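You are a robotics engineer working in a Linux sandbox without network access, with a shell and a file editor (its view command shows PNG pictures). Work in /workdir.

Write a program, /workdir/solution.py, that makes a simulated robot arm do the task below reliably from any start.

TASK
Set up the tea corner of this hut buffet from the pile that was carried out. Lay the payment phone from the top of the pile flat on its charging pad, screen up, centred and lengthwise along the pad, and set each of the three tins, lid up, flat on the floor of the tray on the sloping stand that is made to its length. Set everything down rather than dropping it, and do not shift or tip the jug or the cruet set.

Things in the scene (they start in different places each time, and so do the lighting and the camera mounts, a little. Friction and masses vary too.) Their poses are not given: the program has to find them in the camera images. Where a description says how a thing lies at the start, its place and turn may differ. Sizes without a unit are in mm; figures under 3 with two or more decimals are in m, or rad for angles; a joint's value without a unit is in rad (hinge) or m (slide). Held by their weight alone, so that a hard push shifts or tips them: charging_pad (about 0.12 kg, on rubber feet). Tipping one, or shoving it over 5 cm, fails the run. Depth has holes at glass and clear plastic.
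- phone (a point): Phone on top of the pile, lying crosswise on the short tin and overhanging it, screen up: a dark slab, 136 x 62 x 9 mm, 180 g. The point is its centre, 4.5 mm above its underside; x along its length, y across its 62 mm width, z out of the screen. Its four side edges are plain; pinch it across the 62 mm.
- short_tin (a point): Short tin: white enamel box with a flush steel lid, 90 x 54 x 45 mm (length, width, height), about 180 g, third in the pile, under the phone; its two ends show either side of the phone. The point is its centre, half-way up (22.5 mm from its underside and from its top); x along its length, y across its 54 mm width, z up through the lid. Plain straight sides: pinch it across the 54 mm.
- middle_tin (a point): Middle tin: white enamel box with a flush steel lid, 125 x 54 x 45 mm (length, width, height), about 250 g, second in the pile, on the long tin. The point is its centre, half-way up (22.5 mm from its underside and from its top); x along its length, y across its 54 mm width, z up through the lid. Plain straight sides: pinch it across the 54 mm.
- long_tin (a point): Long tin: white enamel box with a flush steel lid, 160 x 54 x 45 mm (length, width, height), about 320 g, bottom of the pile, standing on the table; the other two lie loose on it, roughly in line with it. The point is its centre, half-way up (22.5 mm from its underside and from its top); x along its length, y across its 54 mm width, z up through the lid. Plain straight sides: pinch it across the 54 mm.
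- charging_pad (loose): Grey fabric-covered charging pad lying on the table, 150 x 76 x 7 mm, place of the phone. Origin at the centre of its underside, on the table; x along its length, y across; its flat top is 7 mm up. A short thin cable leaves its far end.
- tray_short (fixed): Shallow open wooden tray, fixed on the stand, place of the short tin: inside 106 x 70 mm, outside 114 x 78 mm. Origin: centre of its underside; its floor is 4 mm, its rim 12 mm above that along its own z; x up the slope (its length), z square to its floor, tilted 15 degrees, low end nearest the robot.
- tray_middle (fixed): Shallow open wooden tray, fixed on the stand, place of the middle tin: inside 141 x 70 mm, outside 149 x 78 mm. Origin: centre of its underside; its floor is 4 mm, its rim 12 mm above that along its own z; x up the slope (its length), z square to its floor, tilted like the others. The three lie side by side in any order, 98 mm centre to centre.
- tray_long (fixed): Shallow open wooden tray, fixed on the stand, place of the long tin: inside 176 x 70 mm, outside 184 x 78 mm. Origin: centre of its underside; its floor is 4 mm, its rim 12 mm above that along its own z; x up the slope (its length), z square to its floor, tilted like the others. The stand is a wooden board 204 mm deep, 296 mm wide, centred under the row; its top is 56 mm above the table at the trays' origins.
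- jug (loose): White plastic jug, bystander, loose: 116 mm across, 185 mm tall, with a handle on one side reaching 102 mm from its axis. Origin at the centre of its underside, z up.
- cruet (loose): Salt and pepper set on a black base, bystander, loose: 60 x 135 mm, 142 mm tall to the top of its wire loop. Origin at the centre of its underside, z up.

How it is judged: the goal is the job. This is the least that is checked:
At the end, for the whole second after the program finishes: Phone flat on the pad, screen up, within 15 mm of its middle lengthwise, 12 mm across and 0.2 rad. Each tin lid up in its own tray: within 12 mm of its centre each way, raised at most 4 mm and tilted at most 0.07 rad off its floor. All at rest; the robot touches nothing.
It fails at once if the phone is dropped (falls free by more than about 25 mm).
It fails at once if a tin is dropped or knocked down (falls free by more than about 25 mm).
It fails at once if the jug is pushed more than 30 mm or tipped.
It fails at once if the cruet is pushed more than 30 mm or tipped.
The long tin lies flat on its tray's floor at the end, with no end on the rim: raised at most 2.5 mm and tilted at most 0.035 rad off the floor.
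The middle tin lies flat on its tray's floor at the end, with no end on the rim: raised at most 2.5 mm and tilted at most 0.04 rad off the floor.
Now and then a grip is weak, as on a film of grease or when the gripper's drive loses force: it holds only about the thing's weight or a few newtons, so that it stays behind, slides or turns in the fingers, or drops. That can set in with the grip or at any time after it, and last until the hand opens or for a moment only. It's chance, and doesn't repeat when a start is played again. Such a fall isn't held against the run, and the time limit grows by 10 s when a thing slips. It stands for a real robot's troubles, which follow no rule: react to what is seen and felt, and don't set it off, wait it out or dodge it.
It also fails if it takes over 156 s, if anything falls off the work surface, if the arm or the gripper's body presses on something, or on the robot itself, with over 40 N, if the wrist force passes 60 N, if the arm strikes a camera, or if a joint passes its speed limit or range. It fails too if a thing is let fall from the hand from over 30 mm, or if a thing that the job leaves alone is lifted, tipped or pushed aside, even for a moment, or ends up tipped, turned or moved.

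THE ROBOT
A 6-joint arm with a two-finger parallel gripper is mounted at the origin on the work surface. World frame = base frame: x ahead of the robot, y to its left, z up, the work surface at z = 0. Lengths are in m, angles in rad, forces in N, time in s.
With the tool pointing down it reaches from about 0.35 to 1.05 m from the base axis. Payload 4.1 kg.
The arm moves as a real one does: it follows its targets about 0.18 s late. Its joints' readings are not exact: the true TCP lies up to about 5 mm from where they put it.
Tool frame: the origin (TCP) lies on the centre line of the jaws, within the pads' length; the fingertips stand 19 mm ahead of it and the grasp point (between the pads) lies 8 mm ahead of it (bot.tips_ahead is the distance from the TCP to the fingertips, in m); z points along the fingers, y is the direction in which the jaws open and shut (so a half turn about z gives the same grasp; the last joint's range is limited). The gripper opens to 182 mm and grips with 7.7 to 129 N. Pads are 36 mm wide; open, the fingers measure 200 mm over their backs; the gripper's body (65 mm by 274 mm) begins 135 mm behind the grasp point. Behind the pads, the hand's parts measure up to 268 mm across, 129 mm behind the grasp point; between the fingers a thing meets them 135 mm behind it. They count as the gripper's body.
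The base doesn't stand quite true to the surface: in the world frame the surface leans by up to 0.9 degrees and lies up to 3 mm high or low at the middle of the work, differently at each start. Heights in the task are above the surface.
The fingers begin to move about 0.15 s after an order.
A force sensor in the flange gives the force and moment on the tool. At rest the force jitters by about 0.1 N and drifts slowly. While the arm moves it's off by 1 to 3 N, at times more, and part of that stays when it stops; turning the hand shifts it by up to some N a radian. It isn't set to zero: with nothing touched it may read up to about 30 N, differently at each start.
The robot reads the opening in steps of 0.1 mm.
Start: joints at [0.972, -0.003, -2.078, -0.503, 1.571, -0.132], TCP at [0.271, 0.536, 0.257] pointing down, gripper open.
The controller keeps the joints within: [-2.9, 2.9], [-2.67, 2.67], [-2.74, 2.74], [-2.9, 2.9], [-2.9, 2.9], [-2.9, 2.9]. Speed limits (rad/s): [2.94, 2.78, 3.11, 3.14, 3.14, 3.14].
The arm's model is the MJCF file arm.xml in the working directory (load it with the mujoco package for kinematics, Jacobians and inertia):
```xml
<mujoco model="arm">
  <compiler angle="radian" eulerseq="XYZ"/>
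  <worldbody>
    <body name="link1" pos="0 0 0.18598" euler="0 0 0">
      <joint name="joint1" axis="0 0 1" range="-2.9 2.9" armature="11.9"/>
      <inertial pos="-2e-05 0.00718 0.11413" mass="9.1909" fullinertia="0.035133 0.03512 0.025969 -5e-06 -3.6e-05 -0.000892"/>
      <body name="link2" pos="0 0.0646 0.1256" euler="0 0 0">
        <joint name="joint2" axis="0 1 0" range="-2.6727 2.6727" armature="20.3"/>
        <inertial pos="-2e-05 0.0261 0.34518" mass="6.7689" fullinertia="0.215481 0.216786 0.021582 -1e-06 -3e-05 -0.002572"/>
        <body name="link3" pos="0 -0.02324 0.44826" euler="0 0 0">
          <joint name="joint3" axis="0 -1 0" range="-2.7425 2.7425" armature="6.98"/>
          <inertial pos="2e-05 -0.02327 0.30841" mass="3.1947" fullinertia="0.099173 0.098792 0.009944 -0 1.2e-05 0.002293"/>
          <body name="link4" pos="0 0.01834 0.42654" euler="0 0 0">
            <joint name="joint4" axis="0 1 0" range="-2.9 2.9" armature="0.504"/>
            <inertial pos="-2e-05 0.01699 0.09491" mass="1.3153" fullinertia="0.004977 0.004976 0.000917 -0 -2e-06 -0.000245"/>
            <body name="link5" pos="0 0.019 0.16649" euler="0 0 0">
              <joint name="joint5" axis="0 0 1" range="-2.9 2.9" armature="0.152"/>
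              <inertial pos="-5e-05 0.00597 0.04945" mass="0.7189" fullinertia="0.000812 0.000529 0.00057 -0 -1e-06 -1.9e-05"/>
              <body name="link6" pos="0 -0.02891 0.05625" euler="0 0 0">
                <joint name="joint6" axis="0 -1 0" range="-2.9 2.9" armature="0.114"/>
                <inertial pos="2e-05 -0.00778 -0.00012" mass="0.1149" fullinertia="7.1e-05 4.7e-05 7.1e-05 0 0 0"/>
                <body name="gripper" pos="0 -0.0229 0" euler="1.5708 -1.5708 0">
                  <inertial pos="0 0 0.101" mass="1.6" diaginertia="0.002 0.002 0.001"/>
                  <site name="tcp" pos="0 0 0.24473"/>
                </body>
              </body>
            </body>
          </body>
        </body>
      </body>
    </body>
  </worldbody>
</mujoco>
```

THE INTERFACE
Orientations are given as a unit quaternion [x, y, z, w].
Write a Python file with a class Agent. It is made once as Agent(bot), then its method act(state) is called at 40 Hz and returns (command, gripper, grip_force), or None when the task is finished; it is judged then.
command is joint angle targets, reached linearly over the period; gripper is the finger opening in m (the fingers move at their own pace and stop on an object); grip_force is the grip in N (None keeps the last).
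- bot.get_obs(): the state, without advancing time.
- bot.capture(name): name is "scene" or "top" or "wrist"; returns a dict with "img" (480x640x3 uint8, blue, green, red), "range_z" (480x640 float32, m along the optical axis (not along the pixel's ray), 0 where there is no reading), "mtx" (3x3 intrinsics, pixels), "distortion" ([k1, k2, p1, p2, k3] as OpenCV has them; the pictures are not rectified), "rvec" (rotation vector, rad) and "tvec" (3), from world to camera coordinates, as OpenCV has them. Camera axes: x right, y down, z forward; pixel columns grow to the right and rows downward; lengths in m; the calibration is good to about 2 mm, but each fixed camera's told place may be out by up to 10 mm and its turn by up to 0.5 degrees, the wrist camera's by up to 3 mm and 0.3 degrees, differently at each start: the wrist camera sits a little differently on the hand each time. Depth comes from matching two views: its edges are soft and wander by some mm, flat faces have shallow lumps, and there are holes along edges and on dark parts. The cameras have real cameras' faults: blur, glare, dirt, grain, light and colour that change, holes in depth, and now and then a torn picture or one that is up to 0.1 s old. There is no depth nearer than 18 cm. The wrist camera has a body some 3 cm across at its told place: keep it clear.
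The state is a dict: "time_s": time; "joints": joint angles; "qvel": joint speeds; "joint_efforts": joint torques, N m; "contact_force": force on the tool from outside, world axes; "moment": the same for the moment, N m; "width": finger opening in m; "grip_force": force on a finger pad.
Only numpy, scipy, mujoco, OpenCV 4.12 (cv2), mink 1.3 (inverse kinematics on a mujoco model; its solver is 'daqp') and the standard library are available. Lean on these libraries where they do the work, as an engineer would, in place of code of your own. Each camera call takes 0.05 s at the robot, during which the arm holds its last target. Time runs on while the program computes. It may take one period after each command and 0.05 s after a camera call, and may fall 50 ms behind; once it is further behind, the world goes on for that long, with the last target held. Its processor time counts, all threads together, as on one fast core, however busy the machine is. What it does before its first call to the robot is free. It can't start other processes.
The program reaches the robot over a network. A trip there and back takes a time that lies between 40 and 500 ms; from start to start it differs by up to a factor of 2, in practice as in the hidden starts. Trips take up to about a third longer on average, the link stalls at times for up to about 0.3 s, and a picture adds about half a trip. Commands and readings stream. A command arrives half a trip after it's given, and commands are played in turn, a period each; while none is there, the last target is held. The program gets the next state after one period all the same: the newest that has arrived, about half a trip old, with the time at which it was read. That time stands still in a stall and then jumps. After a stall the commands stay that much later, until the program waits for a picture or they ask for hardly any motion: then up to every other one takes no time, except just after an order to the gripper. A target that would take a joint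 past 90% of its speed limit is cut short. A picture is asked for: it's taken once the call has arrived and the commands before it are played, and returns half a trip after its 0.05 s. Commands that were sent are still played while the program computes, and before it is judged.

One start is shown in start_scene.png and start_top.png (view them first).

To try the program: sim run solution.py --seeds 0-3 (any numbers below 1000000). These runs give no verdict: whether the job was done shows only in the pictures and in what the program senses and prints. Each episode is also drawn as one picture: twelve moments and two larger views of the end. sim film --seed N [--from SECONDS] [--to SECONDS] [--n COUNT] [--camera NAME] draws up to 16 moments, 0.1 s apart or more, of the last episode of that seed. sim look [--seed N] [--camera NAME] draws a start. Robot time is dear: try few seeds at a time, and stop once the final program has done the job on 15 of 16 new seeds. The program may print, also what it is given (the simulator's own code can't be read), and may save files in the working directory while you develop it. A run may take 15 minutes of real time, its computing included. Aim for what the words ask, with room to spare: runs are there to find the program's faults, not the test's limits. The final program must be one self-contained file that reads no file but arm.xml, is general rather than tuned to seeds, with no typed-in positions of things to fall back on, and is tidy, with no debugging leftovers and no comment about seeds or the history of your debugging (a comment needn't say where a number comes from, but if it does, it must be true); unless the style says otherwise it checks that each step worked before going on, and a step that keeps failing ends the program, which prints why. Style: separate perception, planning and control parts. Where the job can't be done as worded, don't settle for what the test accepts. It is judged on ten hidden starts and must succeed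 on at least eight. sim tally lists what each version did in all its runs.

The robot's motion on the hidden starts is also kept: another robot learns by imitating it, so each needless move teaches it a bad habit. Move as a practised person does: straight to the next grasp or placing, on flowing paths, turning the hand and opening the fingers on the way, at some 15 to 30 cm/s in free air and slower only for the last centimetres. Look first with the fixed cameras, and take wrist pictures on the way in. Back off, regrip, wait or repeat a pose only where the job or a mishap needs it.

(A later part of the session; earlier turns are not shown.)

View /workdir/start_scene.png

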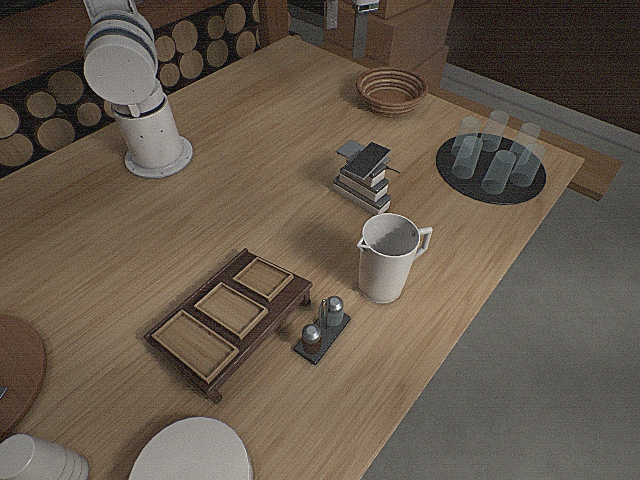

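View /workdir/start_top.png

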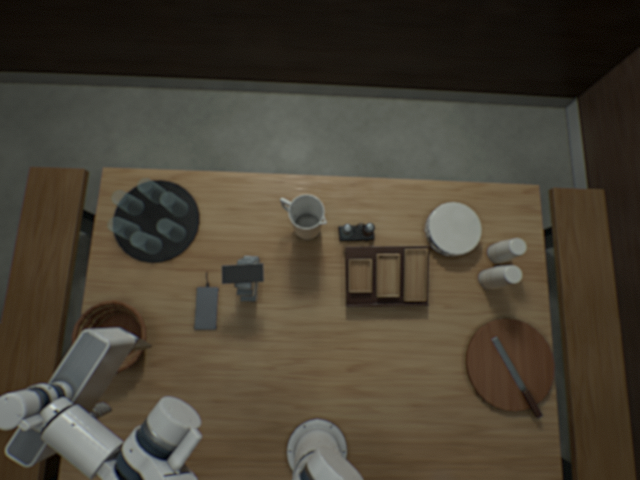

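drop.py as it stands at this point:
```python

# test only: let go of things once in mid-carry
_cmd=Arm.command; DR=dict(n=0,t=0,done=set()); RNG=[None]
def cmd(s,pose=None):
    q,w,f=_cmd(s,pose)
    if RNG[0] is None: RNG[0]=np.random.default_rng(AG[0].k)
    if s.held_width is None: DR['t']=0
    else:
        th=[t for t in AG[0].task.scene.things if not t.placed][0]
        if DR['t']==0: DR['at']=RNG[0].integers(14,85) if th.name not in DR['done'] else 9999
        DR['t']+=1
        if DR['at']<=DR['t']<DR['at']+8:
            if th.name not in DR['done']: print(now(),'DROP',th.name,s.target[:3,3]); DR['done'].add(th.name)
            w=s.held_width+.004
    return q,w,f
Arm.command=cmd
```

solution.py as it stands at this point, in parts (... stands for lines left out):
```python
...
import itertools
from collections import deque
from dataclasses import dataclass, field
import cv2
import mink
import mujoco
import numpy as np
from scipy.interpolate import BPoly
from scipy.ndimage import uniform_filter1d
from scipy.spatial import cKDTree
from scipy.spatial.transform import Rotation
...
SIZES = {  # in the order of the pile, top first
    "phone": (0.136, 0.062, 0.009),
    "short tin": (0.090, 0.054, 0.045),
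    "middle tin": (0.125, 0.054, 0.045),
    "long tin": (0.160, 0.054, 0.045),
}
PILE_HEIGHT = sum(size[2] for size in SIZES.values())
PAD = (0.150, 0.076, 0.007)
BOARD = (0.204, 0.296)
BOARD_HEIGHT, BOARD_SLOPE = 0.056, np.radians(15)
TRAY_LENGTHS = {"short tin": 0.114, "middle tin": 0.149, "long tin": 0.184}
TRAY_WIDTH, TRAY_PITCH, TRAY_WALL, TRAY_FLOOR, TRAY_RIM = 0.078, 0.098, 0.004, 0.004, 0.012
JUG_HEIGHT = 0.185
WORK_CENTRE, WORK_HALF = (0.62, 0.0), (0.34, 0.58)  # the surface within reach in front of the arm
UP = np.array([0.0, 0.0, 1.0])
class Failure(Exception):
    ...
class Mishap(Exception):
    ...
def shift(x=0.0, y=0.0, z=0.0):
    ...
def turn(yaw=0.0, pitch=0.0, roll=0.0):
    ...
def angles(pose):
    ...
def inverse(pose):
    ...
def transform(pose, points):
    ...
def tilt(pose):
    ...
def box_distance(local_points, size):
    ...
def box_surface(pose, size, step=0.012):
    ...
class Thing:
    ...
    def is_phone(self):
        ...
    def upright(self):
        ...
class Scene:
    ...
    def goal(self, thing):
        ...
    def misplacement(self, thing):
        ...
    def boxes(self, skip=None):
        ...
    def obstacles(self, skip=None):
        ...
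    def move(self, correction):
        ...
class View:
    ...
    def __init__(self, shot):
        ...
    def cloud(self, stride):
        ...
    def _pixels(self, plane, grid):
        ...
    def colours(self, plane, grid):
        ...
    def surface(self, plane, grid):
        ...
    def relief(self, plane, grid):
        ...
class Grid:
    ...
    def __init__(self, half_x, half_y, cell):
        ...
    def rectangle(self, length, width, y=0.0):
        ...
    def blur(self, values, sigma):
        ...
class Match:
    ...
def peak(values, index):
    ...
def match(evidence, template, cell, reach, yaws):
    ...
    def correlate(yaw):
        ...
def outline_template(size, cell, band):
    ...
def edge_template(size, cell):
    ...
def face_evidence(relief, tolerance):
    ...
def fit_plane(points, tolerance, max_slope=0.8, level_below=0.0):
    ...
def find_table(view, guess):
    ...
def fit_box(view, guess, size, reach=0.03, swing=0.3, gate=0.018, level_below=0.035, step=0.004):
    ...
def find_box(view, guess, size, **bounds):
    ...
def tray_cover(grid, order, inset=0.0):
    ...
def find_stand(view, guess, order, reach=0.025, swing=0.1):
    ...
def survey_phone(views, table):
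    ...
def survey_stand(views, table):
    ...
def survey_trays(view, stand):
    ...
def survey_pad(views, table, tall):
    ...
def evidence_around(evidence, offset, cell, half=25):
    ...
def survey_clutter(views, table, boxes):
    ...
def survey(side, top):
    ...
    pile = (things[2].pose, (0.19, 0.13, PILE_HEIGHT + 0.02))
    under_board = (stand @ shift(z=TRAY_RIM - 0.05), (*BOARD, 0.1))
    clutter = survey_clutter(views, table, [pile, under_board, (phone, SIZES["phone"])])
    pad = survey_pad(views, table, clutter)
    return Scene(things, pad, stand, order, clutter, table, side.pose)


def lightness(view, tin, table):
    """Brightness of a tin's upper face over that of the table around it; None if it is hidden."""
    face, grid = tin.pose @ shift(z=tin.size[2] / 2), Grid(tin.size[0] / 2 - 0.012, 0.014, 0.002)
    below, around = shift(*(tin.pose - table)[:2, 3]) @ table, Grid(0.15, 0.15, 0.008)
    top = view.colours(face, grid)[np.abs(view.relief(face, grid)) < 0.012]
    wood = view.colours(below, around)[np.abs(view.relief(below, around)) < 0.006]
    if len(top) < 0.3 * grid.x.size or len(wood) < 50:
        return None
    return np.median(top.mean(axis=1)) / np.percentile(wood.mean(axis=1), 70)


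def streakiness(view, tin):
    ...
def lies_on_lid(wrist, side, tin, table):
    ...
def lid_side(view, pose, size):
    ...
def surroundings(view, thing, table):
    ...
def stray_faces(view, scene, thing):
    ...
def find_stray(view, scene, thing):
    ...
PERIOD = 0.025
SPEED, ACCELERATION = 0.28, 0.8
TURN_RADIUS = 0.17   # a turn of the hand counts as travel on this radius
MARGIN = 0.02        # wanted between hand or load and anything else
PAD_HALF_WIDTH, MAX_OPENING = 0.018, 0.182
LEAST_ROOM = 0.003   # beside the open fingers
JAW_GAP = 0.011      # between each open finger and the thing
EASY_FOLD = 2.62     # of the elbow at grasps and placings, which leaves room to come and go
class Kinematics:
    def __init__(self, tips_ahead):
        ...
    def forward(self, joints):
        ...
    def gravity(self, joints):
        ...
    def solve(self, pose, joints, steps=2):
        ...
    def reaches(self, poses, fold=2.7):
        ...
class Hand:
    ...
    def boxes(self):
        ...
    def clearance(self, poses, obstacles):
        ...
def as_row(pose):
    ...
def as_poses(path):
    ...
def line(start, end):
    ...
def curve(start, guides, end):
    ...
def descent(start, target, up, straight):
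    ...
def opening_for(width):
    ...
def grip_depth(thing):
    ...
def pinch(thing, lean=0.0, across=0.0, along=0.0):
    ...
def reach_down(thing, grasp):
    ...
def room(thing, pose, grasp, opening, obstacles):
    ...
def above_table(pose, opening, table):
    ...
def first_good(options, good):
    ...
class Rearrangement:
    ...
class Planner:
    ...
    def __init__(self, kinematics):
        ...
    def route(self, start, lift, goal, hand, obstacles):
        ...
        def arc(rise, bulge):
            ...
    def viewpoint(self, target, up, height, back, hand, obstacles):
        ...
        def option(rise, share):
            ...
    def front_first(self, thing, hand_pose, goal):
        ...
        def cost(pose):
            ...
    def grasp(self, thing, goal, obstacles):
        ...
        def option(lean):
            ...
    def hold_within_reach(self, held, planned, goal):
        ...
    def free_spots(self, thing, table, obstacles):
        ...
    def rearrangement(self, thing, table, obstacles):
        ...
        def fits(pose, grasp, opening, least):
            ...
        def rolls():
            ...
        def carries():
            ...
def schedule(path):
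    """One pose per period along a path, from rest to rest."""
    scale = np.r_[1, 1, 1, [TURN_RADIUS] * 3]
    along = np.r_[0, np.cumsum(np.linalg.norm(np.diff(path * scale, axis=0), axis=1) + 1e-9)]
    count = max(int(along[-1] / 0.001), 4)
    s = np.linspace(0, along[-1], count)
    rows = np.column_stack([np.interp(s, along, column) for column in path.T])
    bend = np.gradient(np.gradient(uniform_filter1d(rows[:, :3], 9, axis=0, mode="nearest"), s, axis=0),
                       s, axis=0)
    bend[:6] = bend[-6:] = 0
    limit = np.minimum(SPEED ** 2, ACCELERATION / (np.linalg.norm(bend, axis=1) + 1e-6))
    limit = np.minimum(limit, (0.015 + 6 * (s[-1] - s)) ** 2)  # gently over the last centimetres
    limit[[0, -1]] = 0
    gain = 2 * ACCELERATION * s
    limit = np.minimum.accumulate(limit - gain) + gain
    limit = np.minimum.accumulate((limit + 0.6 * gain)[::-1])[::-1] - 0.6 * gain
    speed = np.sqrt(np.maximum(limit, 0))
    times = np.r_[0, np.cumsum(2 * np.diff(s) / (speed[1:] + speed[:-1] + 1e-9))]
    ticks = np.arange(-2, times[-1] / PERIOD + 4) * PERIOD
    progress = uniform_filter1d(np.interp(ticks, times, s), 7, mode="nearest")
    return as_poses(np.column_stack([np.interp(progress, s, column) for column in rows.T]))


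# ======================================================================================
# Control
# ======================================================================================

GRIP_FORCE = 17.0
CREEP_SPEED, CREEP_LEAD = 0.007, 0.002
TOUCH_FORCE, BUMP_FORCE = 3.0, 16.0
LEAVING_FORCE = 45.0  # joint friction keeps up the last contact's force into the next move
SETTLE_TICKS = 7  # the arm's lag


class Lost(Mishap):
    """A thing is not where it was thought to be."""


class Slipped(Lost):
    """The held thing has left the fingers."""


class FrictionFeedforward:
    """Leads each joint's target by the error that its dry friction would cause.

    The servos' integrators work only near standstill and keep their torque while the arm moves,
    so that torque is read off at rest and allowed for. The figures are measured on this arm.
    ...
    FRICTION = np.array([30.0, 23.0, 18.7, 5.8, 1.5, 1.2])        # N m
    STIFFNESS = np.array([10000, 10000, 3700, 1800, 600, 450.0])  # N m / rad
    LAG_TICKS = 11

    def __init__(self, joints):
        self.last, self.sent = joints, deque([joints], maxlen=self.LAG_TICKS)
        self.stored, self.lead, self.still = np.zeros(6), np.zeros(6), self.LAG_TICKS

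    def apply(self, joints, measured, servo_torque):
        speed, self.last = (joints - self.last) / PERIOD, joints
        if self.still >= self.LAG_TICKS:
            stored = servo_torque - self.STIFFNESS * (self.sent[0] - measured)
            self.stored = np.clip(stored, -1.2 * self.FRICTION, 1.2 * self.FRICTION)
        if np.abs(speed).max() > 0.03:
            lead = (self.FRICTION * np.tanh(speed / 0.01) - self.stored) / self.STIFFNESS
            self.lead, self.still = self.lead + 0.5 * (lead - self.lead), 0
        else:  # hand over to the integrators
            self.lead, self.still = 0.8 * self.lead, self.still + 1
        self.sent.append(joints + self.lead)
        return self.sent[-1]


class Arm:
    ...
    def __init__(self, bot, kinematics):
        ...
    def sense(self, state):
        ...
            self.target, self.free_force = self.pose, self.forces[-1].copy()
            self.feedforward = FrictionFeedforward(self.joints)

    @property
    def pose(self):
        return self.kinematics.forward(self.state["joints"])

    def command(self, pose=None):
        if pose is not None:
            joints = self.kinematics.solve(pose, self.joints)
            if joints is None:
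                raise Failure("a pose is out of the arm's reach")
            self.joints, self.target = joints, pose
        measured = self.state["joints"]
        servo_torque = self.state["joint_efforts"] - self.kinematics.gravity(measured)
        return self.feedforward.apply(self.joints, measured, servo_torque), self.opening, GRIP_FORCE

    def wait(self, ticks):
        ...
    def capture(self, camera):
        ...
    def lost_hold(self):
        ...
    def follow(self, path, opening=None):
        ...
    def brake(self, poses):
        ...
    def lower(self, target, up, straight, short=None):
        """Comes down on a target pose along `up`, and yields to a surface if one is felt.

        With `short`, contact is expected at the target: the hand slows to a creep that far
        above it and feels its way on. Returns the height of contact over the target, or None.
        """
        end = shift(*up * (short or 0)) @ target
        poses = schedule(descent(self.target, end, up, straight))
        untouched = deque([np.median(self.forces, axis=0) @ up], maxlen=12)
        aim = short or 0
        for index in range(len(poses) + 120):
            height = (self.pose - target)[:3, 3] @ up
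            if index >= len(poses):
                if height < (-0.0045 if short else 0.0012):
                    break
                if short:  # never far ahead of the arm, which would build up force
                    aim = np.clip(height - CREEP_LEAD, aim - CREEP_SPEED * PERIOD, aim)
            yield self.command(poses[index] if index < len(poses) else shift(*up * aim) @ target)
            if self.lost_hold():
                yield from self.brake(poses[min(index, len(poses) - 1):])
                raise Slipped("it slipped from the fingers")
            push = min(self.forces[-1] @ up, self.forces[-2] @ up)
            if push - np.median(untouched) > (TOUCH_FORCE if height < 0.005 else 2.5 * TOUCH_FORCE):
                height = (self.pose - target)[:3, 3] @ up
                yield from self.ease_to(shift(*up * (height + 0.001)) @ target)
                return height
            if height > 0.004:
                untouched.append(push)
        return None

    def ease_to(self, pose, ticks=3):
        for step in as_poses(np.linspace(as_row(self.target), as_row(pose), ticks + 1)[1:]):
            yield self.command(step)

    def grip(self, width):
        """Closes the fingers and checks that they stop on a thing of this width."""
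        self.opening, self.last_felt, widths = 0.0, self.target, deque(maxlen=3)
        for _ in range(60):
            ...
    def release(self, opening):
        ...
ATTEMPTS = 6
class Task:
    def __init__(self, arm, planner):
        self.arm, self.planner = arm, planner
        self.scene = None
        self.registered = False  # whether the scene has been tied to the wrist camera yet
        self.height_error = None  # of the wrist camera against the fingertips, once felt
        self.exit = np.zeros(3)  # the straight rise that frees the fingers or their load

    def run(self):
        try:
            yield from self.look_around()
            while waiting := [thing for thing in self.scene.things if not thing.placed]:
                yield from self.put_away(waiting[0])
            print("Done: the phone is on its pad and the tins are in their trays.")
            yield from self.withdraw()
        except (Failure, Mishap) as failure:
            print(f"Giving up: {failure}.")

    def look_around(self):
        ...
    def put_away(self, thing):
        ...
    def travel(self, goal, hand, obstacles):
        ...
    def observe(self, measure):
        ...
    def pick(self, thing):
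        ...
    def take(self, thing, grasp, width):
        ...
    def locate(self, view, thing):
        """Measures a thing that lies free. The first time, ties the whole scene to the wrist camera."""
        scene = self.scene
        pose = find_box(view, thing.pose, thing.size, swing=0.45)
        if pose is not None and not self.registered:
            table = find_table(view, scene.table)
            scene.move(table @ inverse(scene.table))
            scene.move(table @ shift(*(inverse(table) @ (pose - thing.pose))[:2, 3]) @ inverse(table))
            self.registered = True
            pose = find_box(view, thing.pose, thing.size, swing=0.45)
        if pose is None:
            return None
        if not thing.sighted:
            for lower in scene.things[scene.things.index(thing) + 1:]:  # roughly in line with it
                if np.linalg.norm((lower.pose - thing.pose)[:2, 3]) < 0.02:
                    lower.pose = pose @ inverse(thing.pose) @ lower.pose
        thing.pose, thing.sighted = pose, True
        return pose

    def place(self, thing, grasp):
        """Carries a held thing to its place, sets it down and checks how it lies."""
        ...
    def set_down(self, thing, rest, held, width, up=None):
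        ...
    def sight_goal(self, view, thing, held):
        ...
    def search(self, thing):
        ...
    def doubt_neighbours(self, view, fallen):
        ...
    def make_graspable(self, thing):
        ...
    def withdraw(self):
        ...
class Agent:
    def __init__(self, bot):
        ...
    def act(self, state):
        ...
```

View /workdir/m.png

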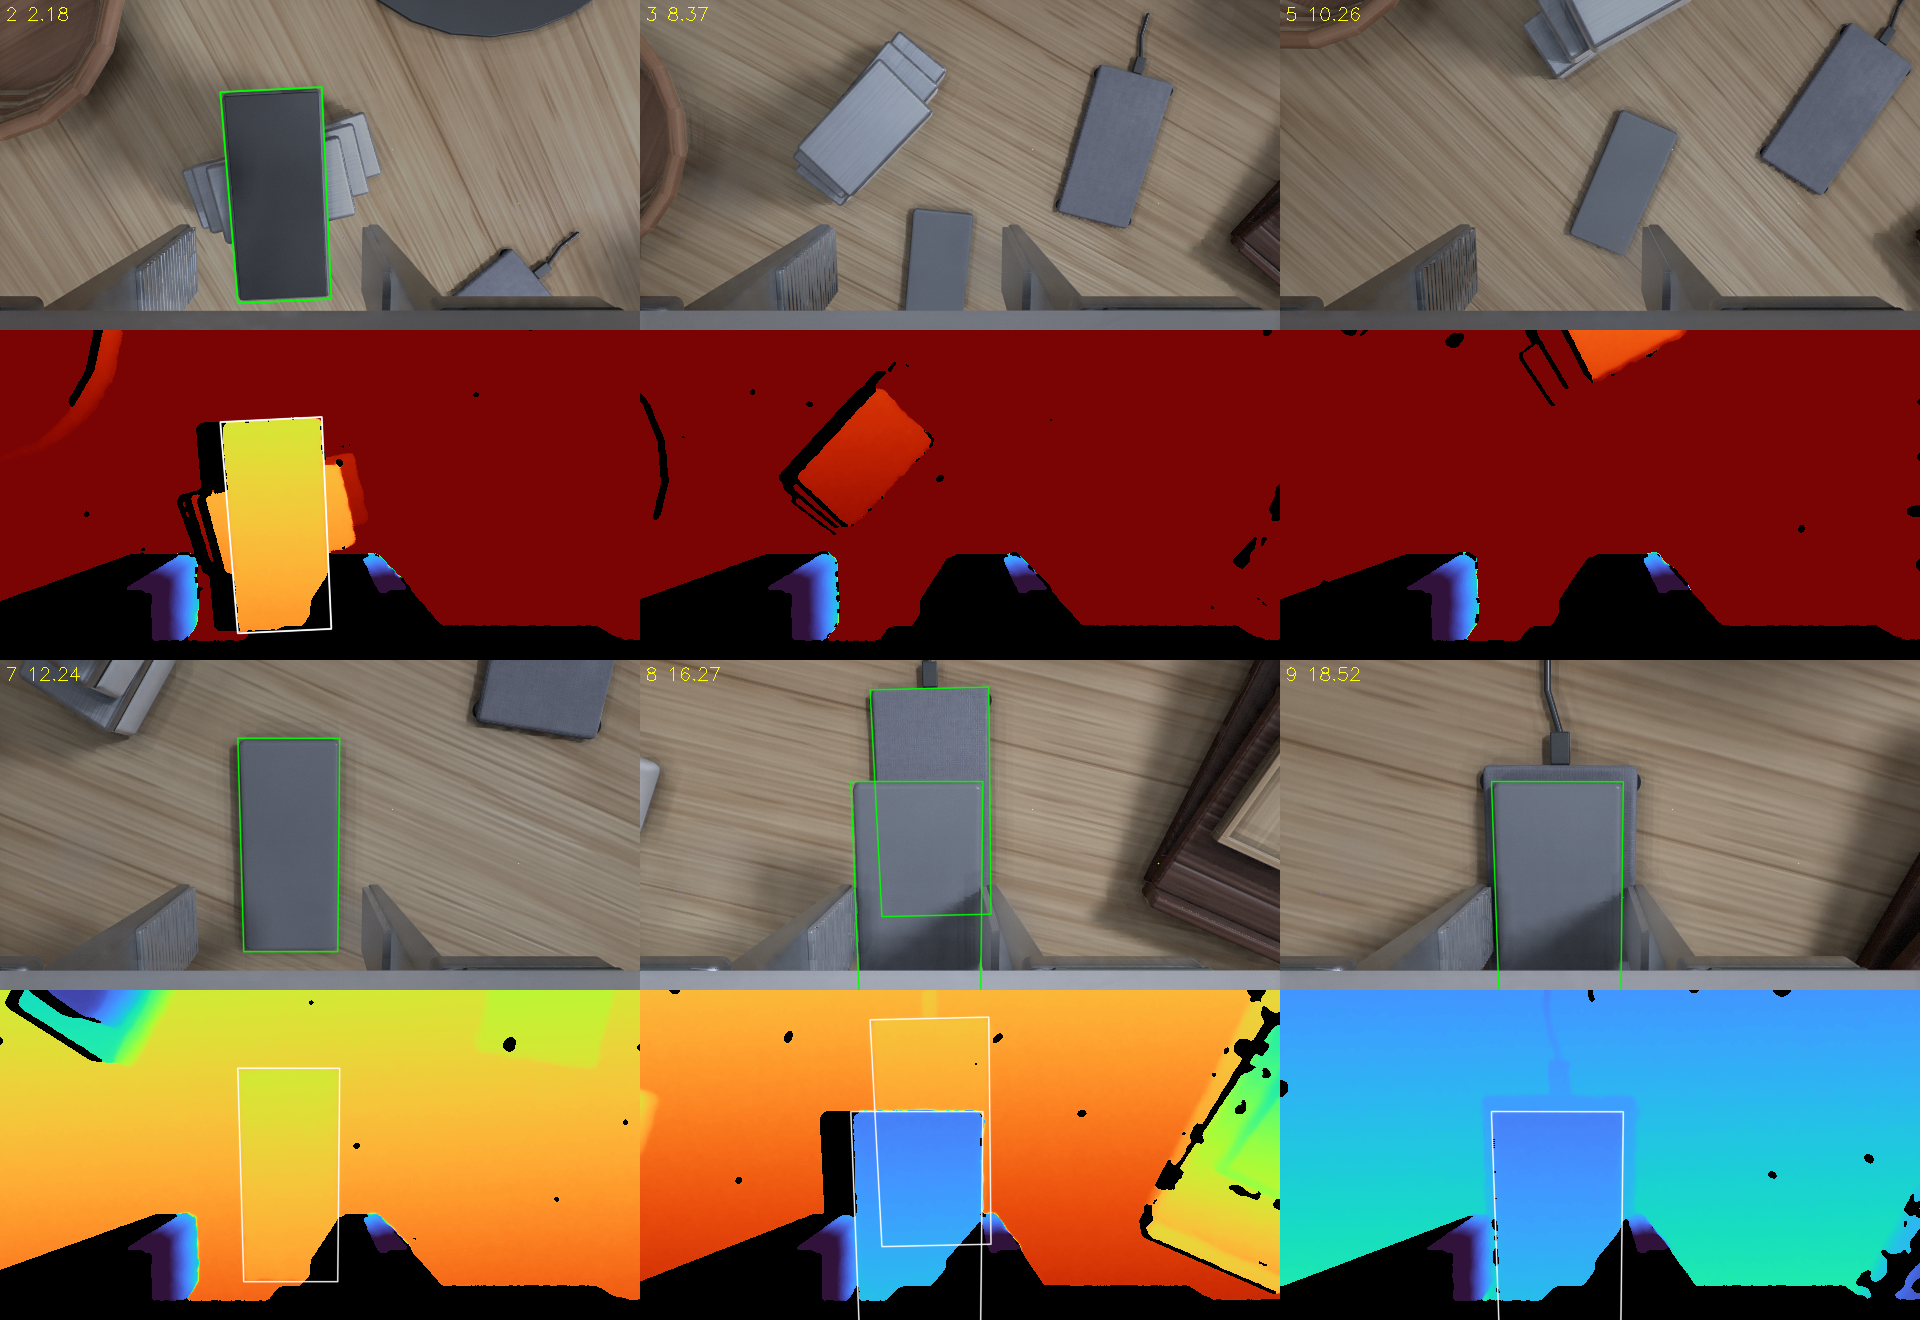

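```bash
cd /workdir; python - <<'E'
s=open('solution.py').read()
def rep(a,b):
    global s
    assert s.count(a)==1,a
    s=s.replace(a,b)
rep("def apply(self, joints, measured, servo_torque):","def apply(self, joints, measured, servo_torque, in_contact):")
rep("if np.abs(speed).max() > 0.03:","if np.abs(speed).max() > 0.03 and not in_contact:")
rep("def command(self, pose=None):","def command(self, pose=None, in_contact=False):")
rep("        return self.feedforward.apply(self.joints, measured, servo_torque), self.opening, GRIP_FORCE","        joints = self.feedforward.apply(self.joints, measured, servo_torque, in_contact)\n        return joints, self.opening, GRIP_FORCE")
rep('''    def ease_to(self, pose, ticks=3):
        for step in as_poses(np.linspace(as_row(self.target), as_row(pose), ticks + 1)[1:]):
            yield self.command(step)''','''    def ease_off(self, pose):
        """Takes back the target's lead over a hand that has met a surface."""
        for step in as_poses(np.linspace(as_row(self.target), as_row(pose), 3)[1:]):
            yield self.command(step, in_contact=True)''')
rep("self.ease_to(","self.ease_off(")
rep("    so that torque is read off at rest and allowed for. The figures are measured on this arm.","    so that torque is read off at rest and allowed for. The figures are estimates from this arm's\n    joint torques and tracking errors; those of the fifth joint are a guess.")
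rep('''def lightness(view, tin, table):
    """Brightness of a tin's upper face over that of the table around it; None if it is hidden."""
    face, grid = tin.pose @ shift(z=tin.size[2] / 2), Grid(tin.size[0] / 2 - 0.012, 0.014, 0.002)
    below, around = shift(*(tin.pose - table)''','''def lightness(view, thing, table):
    """Brightness of a thing's upper face over that of the table around it; None if it is hidden."""
    face, grid = thing.pose @ shift(z=thing.size[2] / 2), Grid(thing.size[0] / 2 - 0.012, 0.014, 0.002)
    below, around = shift(*(thing.pose - table)''')
rep('''        thing.pose, thing.sighted = pose, True
''','''        thing.pose, thing.sighted = pose, True
        if thing.is_phone and (light := lightness(view, thing, scene.table)):  # its back is lighter
            self.screen_lightness = self.screen_lightness or light
            self.face_down = light > 1.3 * self.screen_lightness
''')
rep("        self.exit = np.zeros(3)  # the","        self.screen_lightness, self.face_down = None, False\n        self.exit = np.zeros(3)  # the")
rep('''            print("Done: the phone is on its pad and the tins are in their trays.")
            yield from self.withdraw()
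''','''            yield from self.withdraw()
            if self.face_down:
                raise Failure("all is in place, but the phone seems to lie screen down after its fall")
            print("Done: the phone is on its pad and the tins are in their trays.")
''')
rep("SETTLE_TICKS = 7  # the arm's lag","SETTLE_TICKS = 6  # about the arm's lag")
open('solution.py','w').write(s)
E
sed -i 's/def cmd(s,pose=None):/def cmd(s,pose=None,**k):/; s/_cmd(s,pose)/_cmd(s,pose,**k)/' drop.py
python -m pyflakes solution.py 2>&1 | head; awk 'length>112{print FILENAME": "FNR}' solution.py; sed -n '/^def survey_pad/,/^def survey_clutter/p;/^# Control/,$p' solution.py
```

```text
solution.py: 1354
solution.py: 1372
def survey_pad(views, table, tall):
    """The pad is the low patch of its size that is greyer and darker than the wood."""
    cell = 0.006
    plane, grid = table @ shift(z=PAD[2]), Grid(*WORK_HALF, cell)
    evidence = 0
    for view in views:
        blue, _, red = np.moveaxis(np.log(view.colours(plane, grid) + 8), 2, 0)
        height = view.relief(plane, grid)
        hidden = cv2.dilate((np.abs(height) > 0.02).astype(np.uint8), np.ones((3, 3))) > 0
        woodiness = red - blue + 0.3 * red
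        wood = np.median(woodiness[np.abs(height) < 0.02])
        coded = np.clip(128 + 80 * np.where(hidden, 0, woodiness - wood), 0, 255).astype(np.uint8)
        greyness = (cv2.medianBlur(coded, 35).astype(np.float32) - coded) / 80
        evidence = evidence + np.where(hidden, 0, np.clip(greyness / 0.2 - 0.5, -0.5, 1))
    x, y, _ = transform(inverse(plane), tall).T
    cols, rows = (np.round(v / cell).astype(int) + n // 2 for v, n in zip((x, y), grid.x.shape[::-1]))
    inside = (cols >= 0) & (cols < grid.x.shape[1]) & (rows >= 0) & (rows < grid.x.shape[0])
    evidence[rows[inside], cols[inside]] = -1
    found = match(evidence / len(views), outline_template(PAD, cell, 0.018), cell, 0.52,
                  np.linspace(-1.6, 1.6, 17))
    if found.score < 0.15:
        raise Mishap("the pad is not seen")
    pad = plane @ found.offset
    close = match(evidence_around(evidence, found.offset, cell), outline_template(PAD, cell, 0.018),
                  cell, 0.018, np.linspace(-0.15, 0.15, 7))
    return pad @ close.offset @ shift(z=-PAD[2] / 2)


def evidence_around(evidence, offset, cell, half=25):
    """A square cut from evidence, centred on and turned with an offset from its middle."""
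    middle = (np.array(evidence.shape[::-1]) - 1) / 2 + offset[:2, 3] / cell
    warp = np.c_[offset[:2, :2], middle - offset[:2, :2] @ [half, half]]
    return cv2.warpAffine(evidence.astype(np.float32), warp, (2 * half + 1,) * 2,
                          flags=cv2.INTER_LINEAR | cv2.WARP_INVERSE_MAP)


def survey_clutter(views, table, boxes):
# Control
# ======================================================================================

GRIP_FORCE = 17.0
CREEP_SPEED, CREEP_LEAD = 0.007, 0.002
TOUCH_FORCE, BUMP_FORCE = 3.0, 16.0
LEAVING_FORCE = 45.0  # joint friction keeps up the last contact's force into the next move
SETTLE_TICKS = 6  # about the arm's lag


class Lost(Mishap):
    """A thing is not where it was thought to be."""


class Slipped(Lost):
    """The held thing has left the fingers."""


class FrictionFeedforward:
    """Leads each joint's target by the error that its dry friction would cause.

    The servos' integrators work only near standstill and keep their torque while the arm moves,
    so that torque is read off at rest and allowed for. The figures are estimates from this arm's
    joint torques and tracking errors; those of the fifth joint are a guess.
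    """
    FRICTION = np.array([30.0, 23.0, 18.7, 5.8, 1.5, 1.2])        # N m
    STIFFNESS = np.array([10000, 10000, 3700, 1800, 600, 450.0])  # N m / rad
    LAG_TICKS = 11

    def __init__(self, joints):
        self.last, self.sent = joints, deque([joints], maxlen=self.LAG_TICKS)
        self.stored, self.lead, self.still = np.zeros(6), np.zeros(6), self.LAG_TICKS

    def apply(self, joints, measured, servo_torque, in_contact):
        speed, self.last = (joints - self.last) / PERIOD, joints
        if self.still >= self.LAG_TICKS:
            stored = servo_torque - self.STIFFNESS * (self.sent[0] - measured)
            self.stored = np.clip(stored, -1.2 * self.FRICTION, 1.2 * self.FRICTION)
        if np.abs(speed).max() > 0.03 and not in_contact:
            lead = (self.FRICTION * np.tanh(speed / 0.01) - self.stored) / self.STIFFNESS
            self.lead, self.still = self.lead + 0.5 * (lead - self.lead), 0
        else:  # hand over to the integrators
            self.lead, self.still = 0.8 * self.lead, self.still + 1
        self.sent.append(joints + self.lead)
        return self.sent[-1]


class Arm:
    """Motions as generators of commands, one per period."""

    def __init__(self, bot, kinematics):
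        self.bot, self.kinematics = bot, kinematics
        self.forces = deque(maxlen=20)
        self.state = self.joints = self.target = self.opening = self.feedforward = None
        self.free_force = None  # what the force sensor reads with nothing touched
        self.held_width = None
        self.last_felt = None   # the hand's pose when it last had a thing between or under its fingers

    def sense(self, state):
        self.state = state
        self.forces.append(np.asarray(state["contact_force"], float))
        if self.joints is None:
            self.joints, self.opening = np.array(state["joints"], float), state["width"]
            self.target, self.free_force = self.pose, self.forces[-1].copy()
            self.feedforward = FrictionFeedforward(self.joints)

    @property
    def pose(self):
        return self.kinematics.forward(self.state["joints"])

    def command(self, pose=None, in_contact=False):
        if pose is not None:
            joints = self.kinematics.solve(pose, self.joints)
            if joints is None:
                raise Failure("a pose is out of the arm's reach")
            self.joints, self.target = joints, pose
        measured = self.state["joints"]
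        servo_torque = self.state["joint_efforts"] - self.kinematics.gravity(measured)
        joints = self.feedforward.apply(self.joints, measured, servo_torque, in_contact)
        return joints, self.opening, GRIP_FORCE

    def wait(self, ticks):
        for _ in range(ticks):
            yield self.command()

    def capture(self, camera):
        view = View(self.bot.capture(camera))
        self.state = self.bot.get_obs()
        return view

    def lost_hold(self):
        if self.held_width is None:
            return False
        if self.state["width"] > self.held_width - 0.002:
            self.last_felt = self.pose
        return self.state["width"] < self.held_width - 0.012

    def follow(self, path, opening=None):
        """Plays a path through free air; brakes if the load is lost and backs off from a bump.

        The fingers go to `opening` once the hand is clear of where it started.
        """
        poses = schedule(path)
        for index, pose in enumerate(poses):
            if opening and index == min(20, len(poses) - 1):
                self.opening = opening
            yield self.command(pose)
            if self.lost_hold():
                yield from self.brake(poses[index:])
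                raise Slipped("it slipped from the fingers")
            force = (self.forces[-1] + self.forces[-2]) / 2
            self.free_force += np.clip(0.03 * (force - self.free_force), -0.15, 0.15)
            if np.linalg.norm(force - self.free_force) > (LEAVING_FORCE if index < 22 else BUMP_FORCE):
                back = np.array([as_row(p) for p in poses[max(index - 24, 0):index + 1][::-1]])
                yield from (self.command(p) for p in schedule(np.vstack([back, back[-1]])))
                raise Mishap("the hand bumped into something")

    def brake(self, poses):
        rows = np.array([as_row(pose) for pose in poses[:8]])
        for progress in np.cumsum(np.linspace(0.9, 0.1, 9)):
            row = [np.interp(progress, range(len(rows)), column) for column in rows.T]
            yield self.command(as_poses(np.array([row]))[0])

    def lower(self, target, up, straight, short=None):
        """Comes down on a target pose along `up`, and yields to a surface if one is felt.

        With `short`, contact is expected at the target: the hand slows to a creep that far
        above it and feels its way on. Returns the height of contact over the target, or None.
        """
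        end = shift(*up * (short or 0)) @ target
        poses = schedule(descent(self.target, end, up, straight))
        untouched = deque([np.median(self.forces, axis=0) @ up], maxlen=12)
        aim = short or 0
        for index in range(len(poses) + 120):
            height = (self.pose - target)[:3, 3] @ up
            if index >= len(poses):
                if height < (-0.0045 if short else 0.0012):
                    break
                if short:  # never far ahead of the arm, which would build up force
                    aim = np.clip(height - CREEP_LEAD, aim - CREEP_SPEED * PERIOD, aim)
            yield self.command(poses[index] if index < len(poses) else shift(*up * aim) @ target)
            if self.lost_hold():
                yield from self.brake(poses[min(index, len(poses) - 1):])
                raise Slipped("it slipped from the fingers")
            push = min(self.forces[-1] @ up, self.forces[-2] @ up)
            if push - np.median(untouched) > (TOUCH_FORCE if height < 0.005 else 2.5 * TOUCH_FORCE):
                height = (self.pose - target)[:3, 3] @ up
                yield from self.ease_off(shift(*up * (height + 0.001)) @ target)
                return height
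            if height > 0.004:
                untouched.append(push)
        return None

    def ease_off(self, pose):
        """Takes back the target's lead over a hand that has met a surface."""
        for step in as_poses(np.linspace(as_row(self.target), as_row(pose), 3)[1:]):
            yield self.command(step, in_contact=True)

    def grip(self, width):
        """Closes the fingers and checks that they stop on a thing of this width."""
        self.opening, self.last_felt, widths = 0.0, self.target, deque(maxlen=3)
        for _ in range(60):
            yield self.command()
            widths.append(self.state["width"])
            stopped = len(widths) == 3 and np.ptp(widths) < 0.0005
            if stopped and abs(widths[-1] - width) < 0.004:
                self.held_width = width
                return
            if widths[-1] < width - 0.012:
                break
        raise Lost(f"the fingers closed to {1000 * widths[-1]:.0f} mm")

    def release(self, opening):
        loose = min(opening - 0.003, (self.held_width or 1.0) + 0.004)
        self.held_width, self.opening = None, opening
        for _ in range(60):
            yield self.command()
            if self.state["width"] > loose:
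                return
        raise Failure("the fingers do not open")


# ======================================================================================
# Task
# ======================================================================================

ATTEMPTS = 6


class Task:
    def __init__(self, arm, planner):
        self.arm, self.planner = arm, planner
        self.scene = None
        self.registered = False  # whether the scene has been tied to the wrist camera yet
        self.height_error = None  # of the wrist camera against the fingertips, once felt
        self.screen_lightness, self.face_down = None, False
        self.exit = np.zeros(3)  # the straight rise that frees the fingers or their load

    def run(self):
        try:
            yield from self.look_around()
            while waiting := [thing for thing in self.scene.things if not thing.placed]:
                yield from self.put_away(waiting[0])
            yield from self.withdraw()
            if self.face_down:
                raise Failure("all is in place, but the phone seems to lie screen down after its fall")
            print("Done: the phone is on its pad and the tins are in their trays.")
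        except (Failure, Mishap) as failure:
            print(f"Giving up: {failure}.")

    def look_around(self):
        for _ in range(ATTEMPTS):
            try:
                self.scene = survey(self.arm.capture("scene"), self.arm.capture("top"))
                return
            except Mishap as mishap:
                reason = mishap
                yield from self.arm.wait(4)
        raise Failure(reason)

    def put_away(self, thing):
        """Brings one thing to its place, starting afresh after a mishap."""
        lost, grasp = False, None
        for _ in range(ATTEMPTS):
            try:
                if lost:
                    yield from self.search(thing)
                if self.arm.held_width is None:
                    yield from self.make_graspable(thing)
                    grasp = yield from self.pick(thing)
                if grasp is not None:
                    yield from self.place(thing, grasp)
                thing.placed, self.scene.nearby = True, np.empty((0, 3))
                return
            except Mishap as mishap:
                print(f"{thing.name}: {mishap}")
                reason, lost = mishap, isinstance(mishap, Lost)
                if lost:
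                    yield from self.arm.release(opening_for(self.arm.held_width or thing.size[1]))
                if isinstance(mishap, Slipped) and thing.upright:  # no search if it just stayed behind
                    lost = np.linalg.norm((self.arm.last_felt - thing.pose)[:2, 3]) > 0.03
        raise Failure(f"{thing.name}: {reason}")

    def travel(self, goal, hand, obstacles):
        path = self.planner.route(self.arm.target, self.exit, goal, hand, obstacles)
        self.exit = UP * 0.03  # should the move be cut short
        yield from self.arm.follow(path, None if hand.load else hand.opening)
        self.exit = np.zeros(3)
        yield from self.arm.wait(SETTLE_TICKS)

    def observe(self, measure):
        """Takes wrist pictures until one gives a measurement; None if none does."""
        for _ in range(3):
            view = self.arm.capture("wrist")
            if self.arm.lost_hold():
                raise Slipped("it slipped from the fingers")
            result = measure(view)
            if result is not None:
                return result
            yield from self.arm.wait(2)
        return None

    def pick(self, thing):
        """Grips a thing and returns the hand's pose on it; None if it already lies in its place."""
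        scene, planner = self.scene, self.planner
        hand, obstacles = Hand(opening_for(thing.size[1])), scene.obstacles(skip=thing)
        grasp = planner.grasp(thing, scene.goal(thing), obstacles)
        above = planner.viewpoint(thing.pose @ grasp, thing.pose[:3, 2], grip_depth(thing) + 0.065, 0.025,
                                  hand, obstacles)
        yield from self.travel(above, hand, scene.obstacles())
        if (yield from self.observe(lambda view: self.locate(view, thing))) is None:
            self.arm.last_felt = thing.pose
            raise Lost("it is not where it was expected")
        if scene.misplacement(thing) is None:
            return None
        grasp = planner.grasp(thing, scene.goal(thing), scene.obstacles(skip=thing))
        if grasp is None:
            raise Mishap("there is no room for the hand")
        yield from self.take(thing, grasp, thing.size[1])
        return grasp

    def take(self, thing, grasp, width):
        """Comes down on a thing from above it and grips it."""
        up, depth, target = thing.pose[:3, 2], reach_down(thing, grasp), thing.pose @ grasp
        self.exit = up * (depth + 0.008)
        if thing.is_phone and self.height_error is None:  # so thin that the tips feel for the lid under it
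            height = yield from self.arm.lower(target, up, depth + 0.008, short=0.004)
            if height is not None and height > 0.006:
                raise Mishap("a finger came down on it")
            self.height_error = height or 0.0
        else:
            target = shift(*up * 0.0015 * thing.is_phone) @ target
            target = shift(*up * self.height_error) @ above_table(target, self.arm.opening, self.scene.table)
            height = yield from self.arm.lower(target, up, depth + 0.008)
            if height is not None and height > depth / 2:
                raise Mishap("a finger came down on something")
        yield from self.arm.grip(width)

    def locate(self, view, thing):
        """Measures a thing that lies free. The first time, ties the whole scene to the wrist camera."""
        scene = self.scene
        pose = find_box(view, thing.pose, thing.size, swing=0.45)
        if pose is not None and not self.registered:
            table = find_table(view, scene.table)
            scene.move(table @ inverse(scene.table))
            scene.move(table @ shift(*(inverse(table) @ (pose - thing.pose))[:2, 3]) @ inverse(table))
            self.registered = True
            pose = find_box(view, thing.pose, thing.size, swing=0.45)
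        if pose is None:
            return None
        if not thing.sighted:
            for lower in scene.things[scene.things.index(thing) + 1:]:  # roughly in line with it
                if np.linalg.norm((lower.pose - thing.pose)[:2, 3]) < 0.02:
                    lower.pose = pose @ inverse(thing.pose) @ lower.pose
        thing.pose, thing.sighted = pose, True
        if thing.is_phone and (light := lightness(view, thing, scene.table)):  # its back is lighter
            self.screen_lightness = self.screen_lightness or light
            self.face_down = light > 1.3 * self.screen_lightness
        return pose

    def place(self, thing, grasp):
        """Carries a held thing to its place, sets it down and checks how it lies."""
        arm, scene, planner = self.arm, self.scene, self.planner
        planned, obstacles = inverse(grasp), scene.obstacles(skip=thing)
        hand = Hand(thing.size[1], (planned, thing.size))
        goal = scene.goal(thing)
        height, back = (0.085, 0.05) if thing.is_phone else (0.065, 0.02)
        yield from self.travel(planner.viewpoint(goal @ grasp, goal[:3, 2], height, back, hand, obstacles),
                               hand, obstacles)

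        held = yield from self.observe(lambda view: self.sight_goal(view, thing, planned))
        if held is None:
            print(f"{thing.name}: no clear picture, setting it down by feel")
        goal = scene.goal(thing)
        held = planner.hold_within_reach(planned if held is None else held, planned, goal)
        yield from self.set_down(thing, goal, held, thing.size[1])

        for _ in range(2):  # a second picture, in case the first caught it settling
            pose = yield from self.observe(
                lambda view: find_box(view, goal, thing.size, reach=0.02, swing=0.15, level_below=0.0))
            if pose is None:
                raise Lost("it is not seen in its place")
            thing.pose = pose
            fault = scene.misplacement(thing)
            if fault is None:
                return
            yield from arm.wait(2)
        raise Mishap(fault)

    def set_down(self, thing, rest, held, width, up=None):
        """Lowers a held thing until it is felt to rest, and lets go."""
        up = rest[:3, 2] if up is None else up
        self.exit = up * (grip_depth(thing) + 0.008)
        yield from self.arm.lower(rest @ inverse(held), up, 0.022, short=0.002)
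        thing.pose = rest
        # Fingertips that touch the pad would drag it if they opened wide.
        yield from self.arm.release(width + 0.007 if thing.is_phone else opening_for(width))

    def sight_goal(self, view, thing, held):
        """Measures the place of a held thing, and returns how the thing lies in the hand."""
        scene, hand = self.scene, self.arm.pose
        if thing.is_phone:
            pad = find_box(view, scene.pad, PAD, reach=0.025, swing=0.2, gate=0.004, level_below=1.0,
                           step=0.0035)
            if pad is None:
                return None
            scene.pad = pad
        else:
            stand = find_stand(view, scene.stand, scene.order)
            if stand is not None:
                scene.stand = stand
            elif not any(tin.placed for tin in scene.things[1:]):
                return None
        pose = find_box(view, hand @ held, thing.size, swing=0.0, gate=0.035)
        if pose is None:
            return None
        local = inverse(hand) @ pose
        return shift(*local[:3, 3]) @ turn(pitch=angles(local)[1])  # the pads rule out yaw and roll

    def search(self, thing):
        """Finds a lost thing from above where it was last felt, helped by the scene camera."""
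        arm, scene = self.arm, self.scene
        spot, yaw = arm.last_felt[:2, 3], angles(arm.target)[0]
        scene.nearby = np.empty((0, 3))
        if self.exit @ UP < 0.02:
            self.exit = UP * 0.02
        for step in ((-0.12, 0), (0.12, 0.15), (0, -0.3), (0.12, 0.15), (0, 0)):
            centre = spot - 0.05 * np.array([np.cos(yaw), np.sin(yaw)])
            centre *= np.clip(np.linalg.norm(centre), 0.32, 0.85) / np.linalg.norm(centre)
            yield from self.travel(shift(*centre, 0.25) @ turn(yaw), Hand(opening_for(thing.size[1])),
                                   scene.obstacles(skip=thing))
            wrist, side = arm.capture("wrist"), arm.capture("scene")
            side.pose = scene.side_camera
            if found := find_stray(wrist, scene, thing):
                thing.size, thing.pose, thing.lid = found
                if thing.upright and not thing.is_phone and lies_on_lid(wrist, side, thing, scene.table):
                    thing.lid = -thing.lid
                scene.nearby = surroundings(wrist, thing, scene.table)
                self.doubt_neighbours(wrist, thing)
                return
            found = find_stray(side, scene, thing)
            spot = found[1][:2, 3] if found else spot + step
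            yaw = np.arctan2(spot[1], spot[0])
        raise Failure(f"the {thing.name} is not to be found")

    def doubt_neighbours(self, view, fallen):
        """Marks for a second look what a falling thing may have knocked out of place."""
        for thing in self.scene.things:
            near = min(np.linalg.norm((thing.pose - other)[:2, 3]) for other in (fallen.pose, self.arm.last_felt))
            if thing.placed and near < 0.16:
                pose = find_box(view, thing.pose, thing.size)
                if pose is not None:
                    thing.pose = pose
                thing.placed = pose is not None and self.scene.misplacement(thing) is None

    def make_graspable(self, thing):
        """Rights a fallen tin, and moves what lies too tight or too close in for the usual grasp."""
        scene, planner = self.scene, self.planner
        for _ in range(5):
            obstacles = scene.obstacles(skip=thing)
            thing.pose = planner.front_first(thing, self.arm.target, scene.goal(thing))
            if planner.grasp(thing, scene.goal(thing), obstacles) is not None:
                return
            print(f"{thing.name}: it {'lies out of easy reach' if thing.upright else 'is not lid up'}")
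            move = planner.rearrangement(thing, scene.table, obstacles)
            rise = thing.pose[:3, 2] * (reach_down(thing, move.grasp) + 0.04)
            yield from self.travel(shift(*rise) @ thing.pose @ move.grasp, Hand(move.opening), scene.obstacles())
            yield from self.take(thing, move.grasp, move.width)
            held = inverse(move.grasp)
            try:
                yield from self.travel(shift(z=0.06) @ move.rest @ move.grasp,
                                       Hand(move.width, (held, thing.size)), obstacles)
            except Lost:
                raise
            except Mishap as mishap:
                raise Failure(f"{thing.name}: {mishap}") from None
            yield from self.set_down(thing, shift(z=0.001) @ move.rest, held, move.width, up=UP)
            self.exit = UP * 0.05
            yield from self.search(thing)
        raise Failure(f"the {thing.name} cannot be brought to lie well")

    def withdraw(self):
        yield from self.arm.follow(line(self.arm.target, shift(*self.exit + 0.04 * UP) @ self.arm.target))
        yield from self.arm.wait(SETTLE_TICKS)


class Agent:
    def __init__(self, bot):
        kinematics = Kinematics(bot.tips_ahead)
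        self.arm = Arm(bot, kinematics)
        self.task = Task(self.arm, Planner(kinematics))
        self.commands = self.task.run()

    def act(self, state):
        self.arm.sense(state)
        return next(self.commands, None)
```

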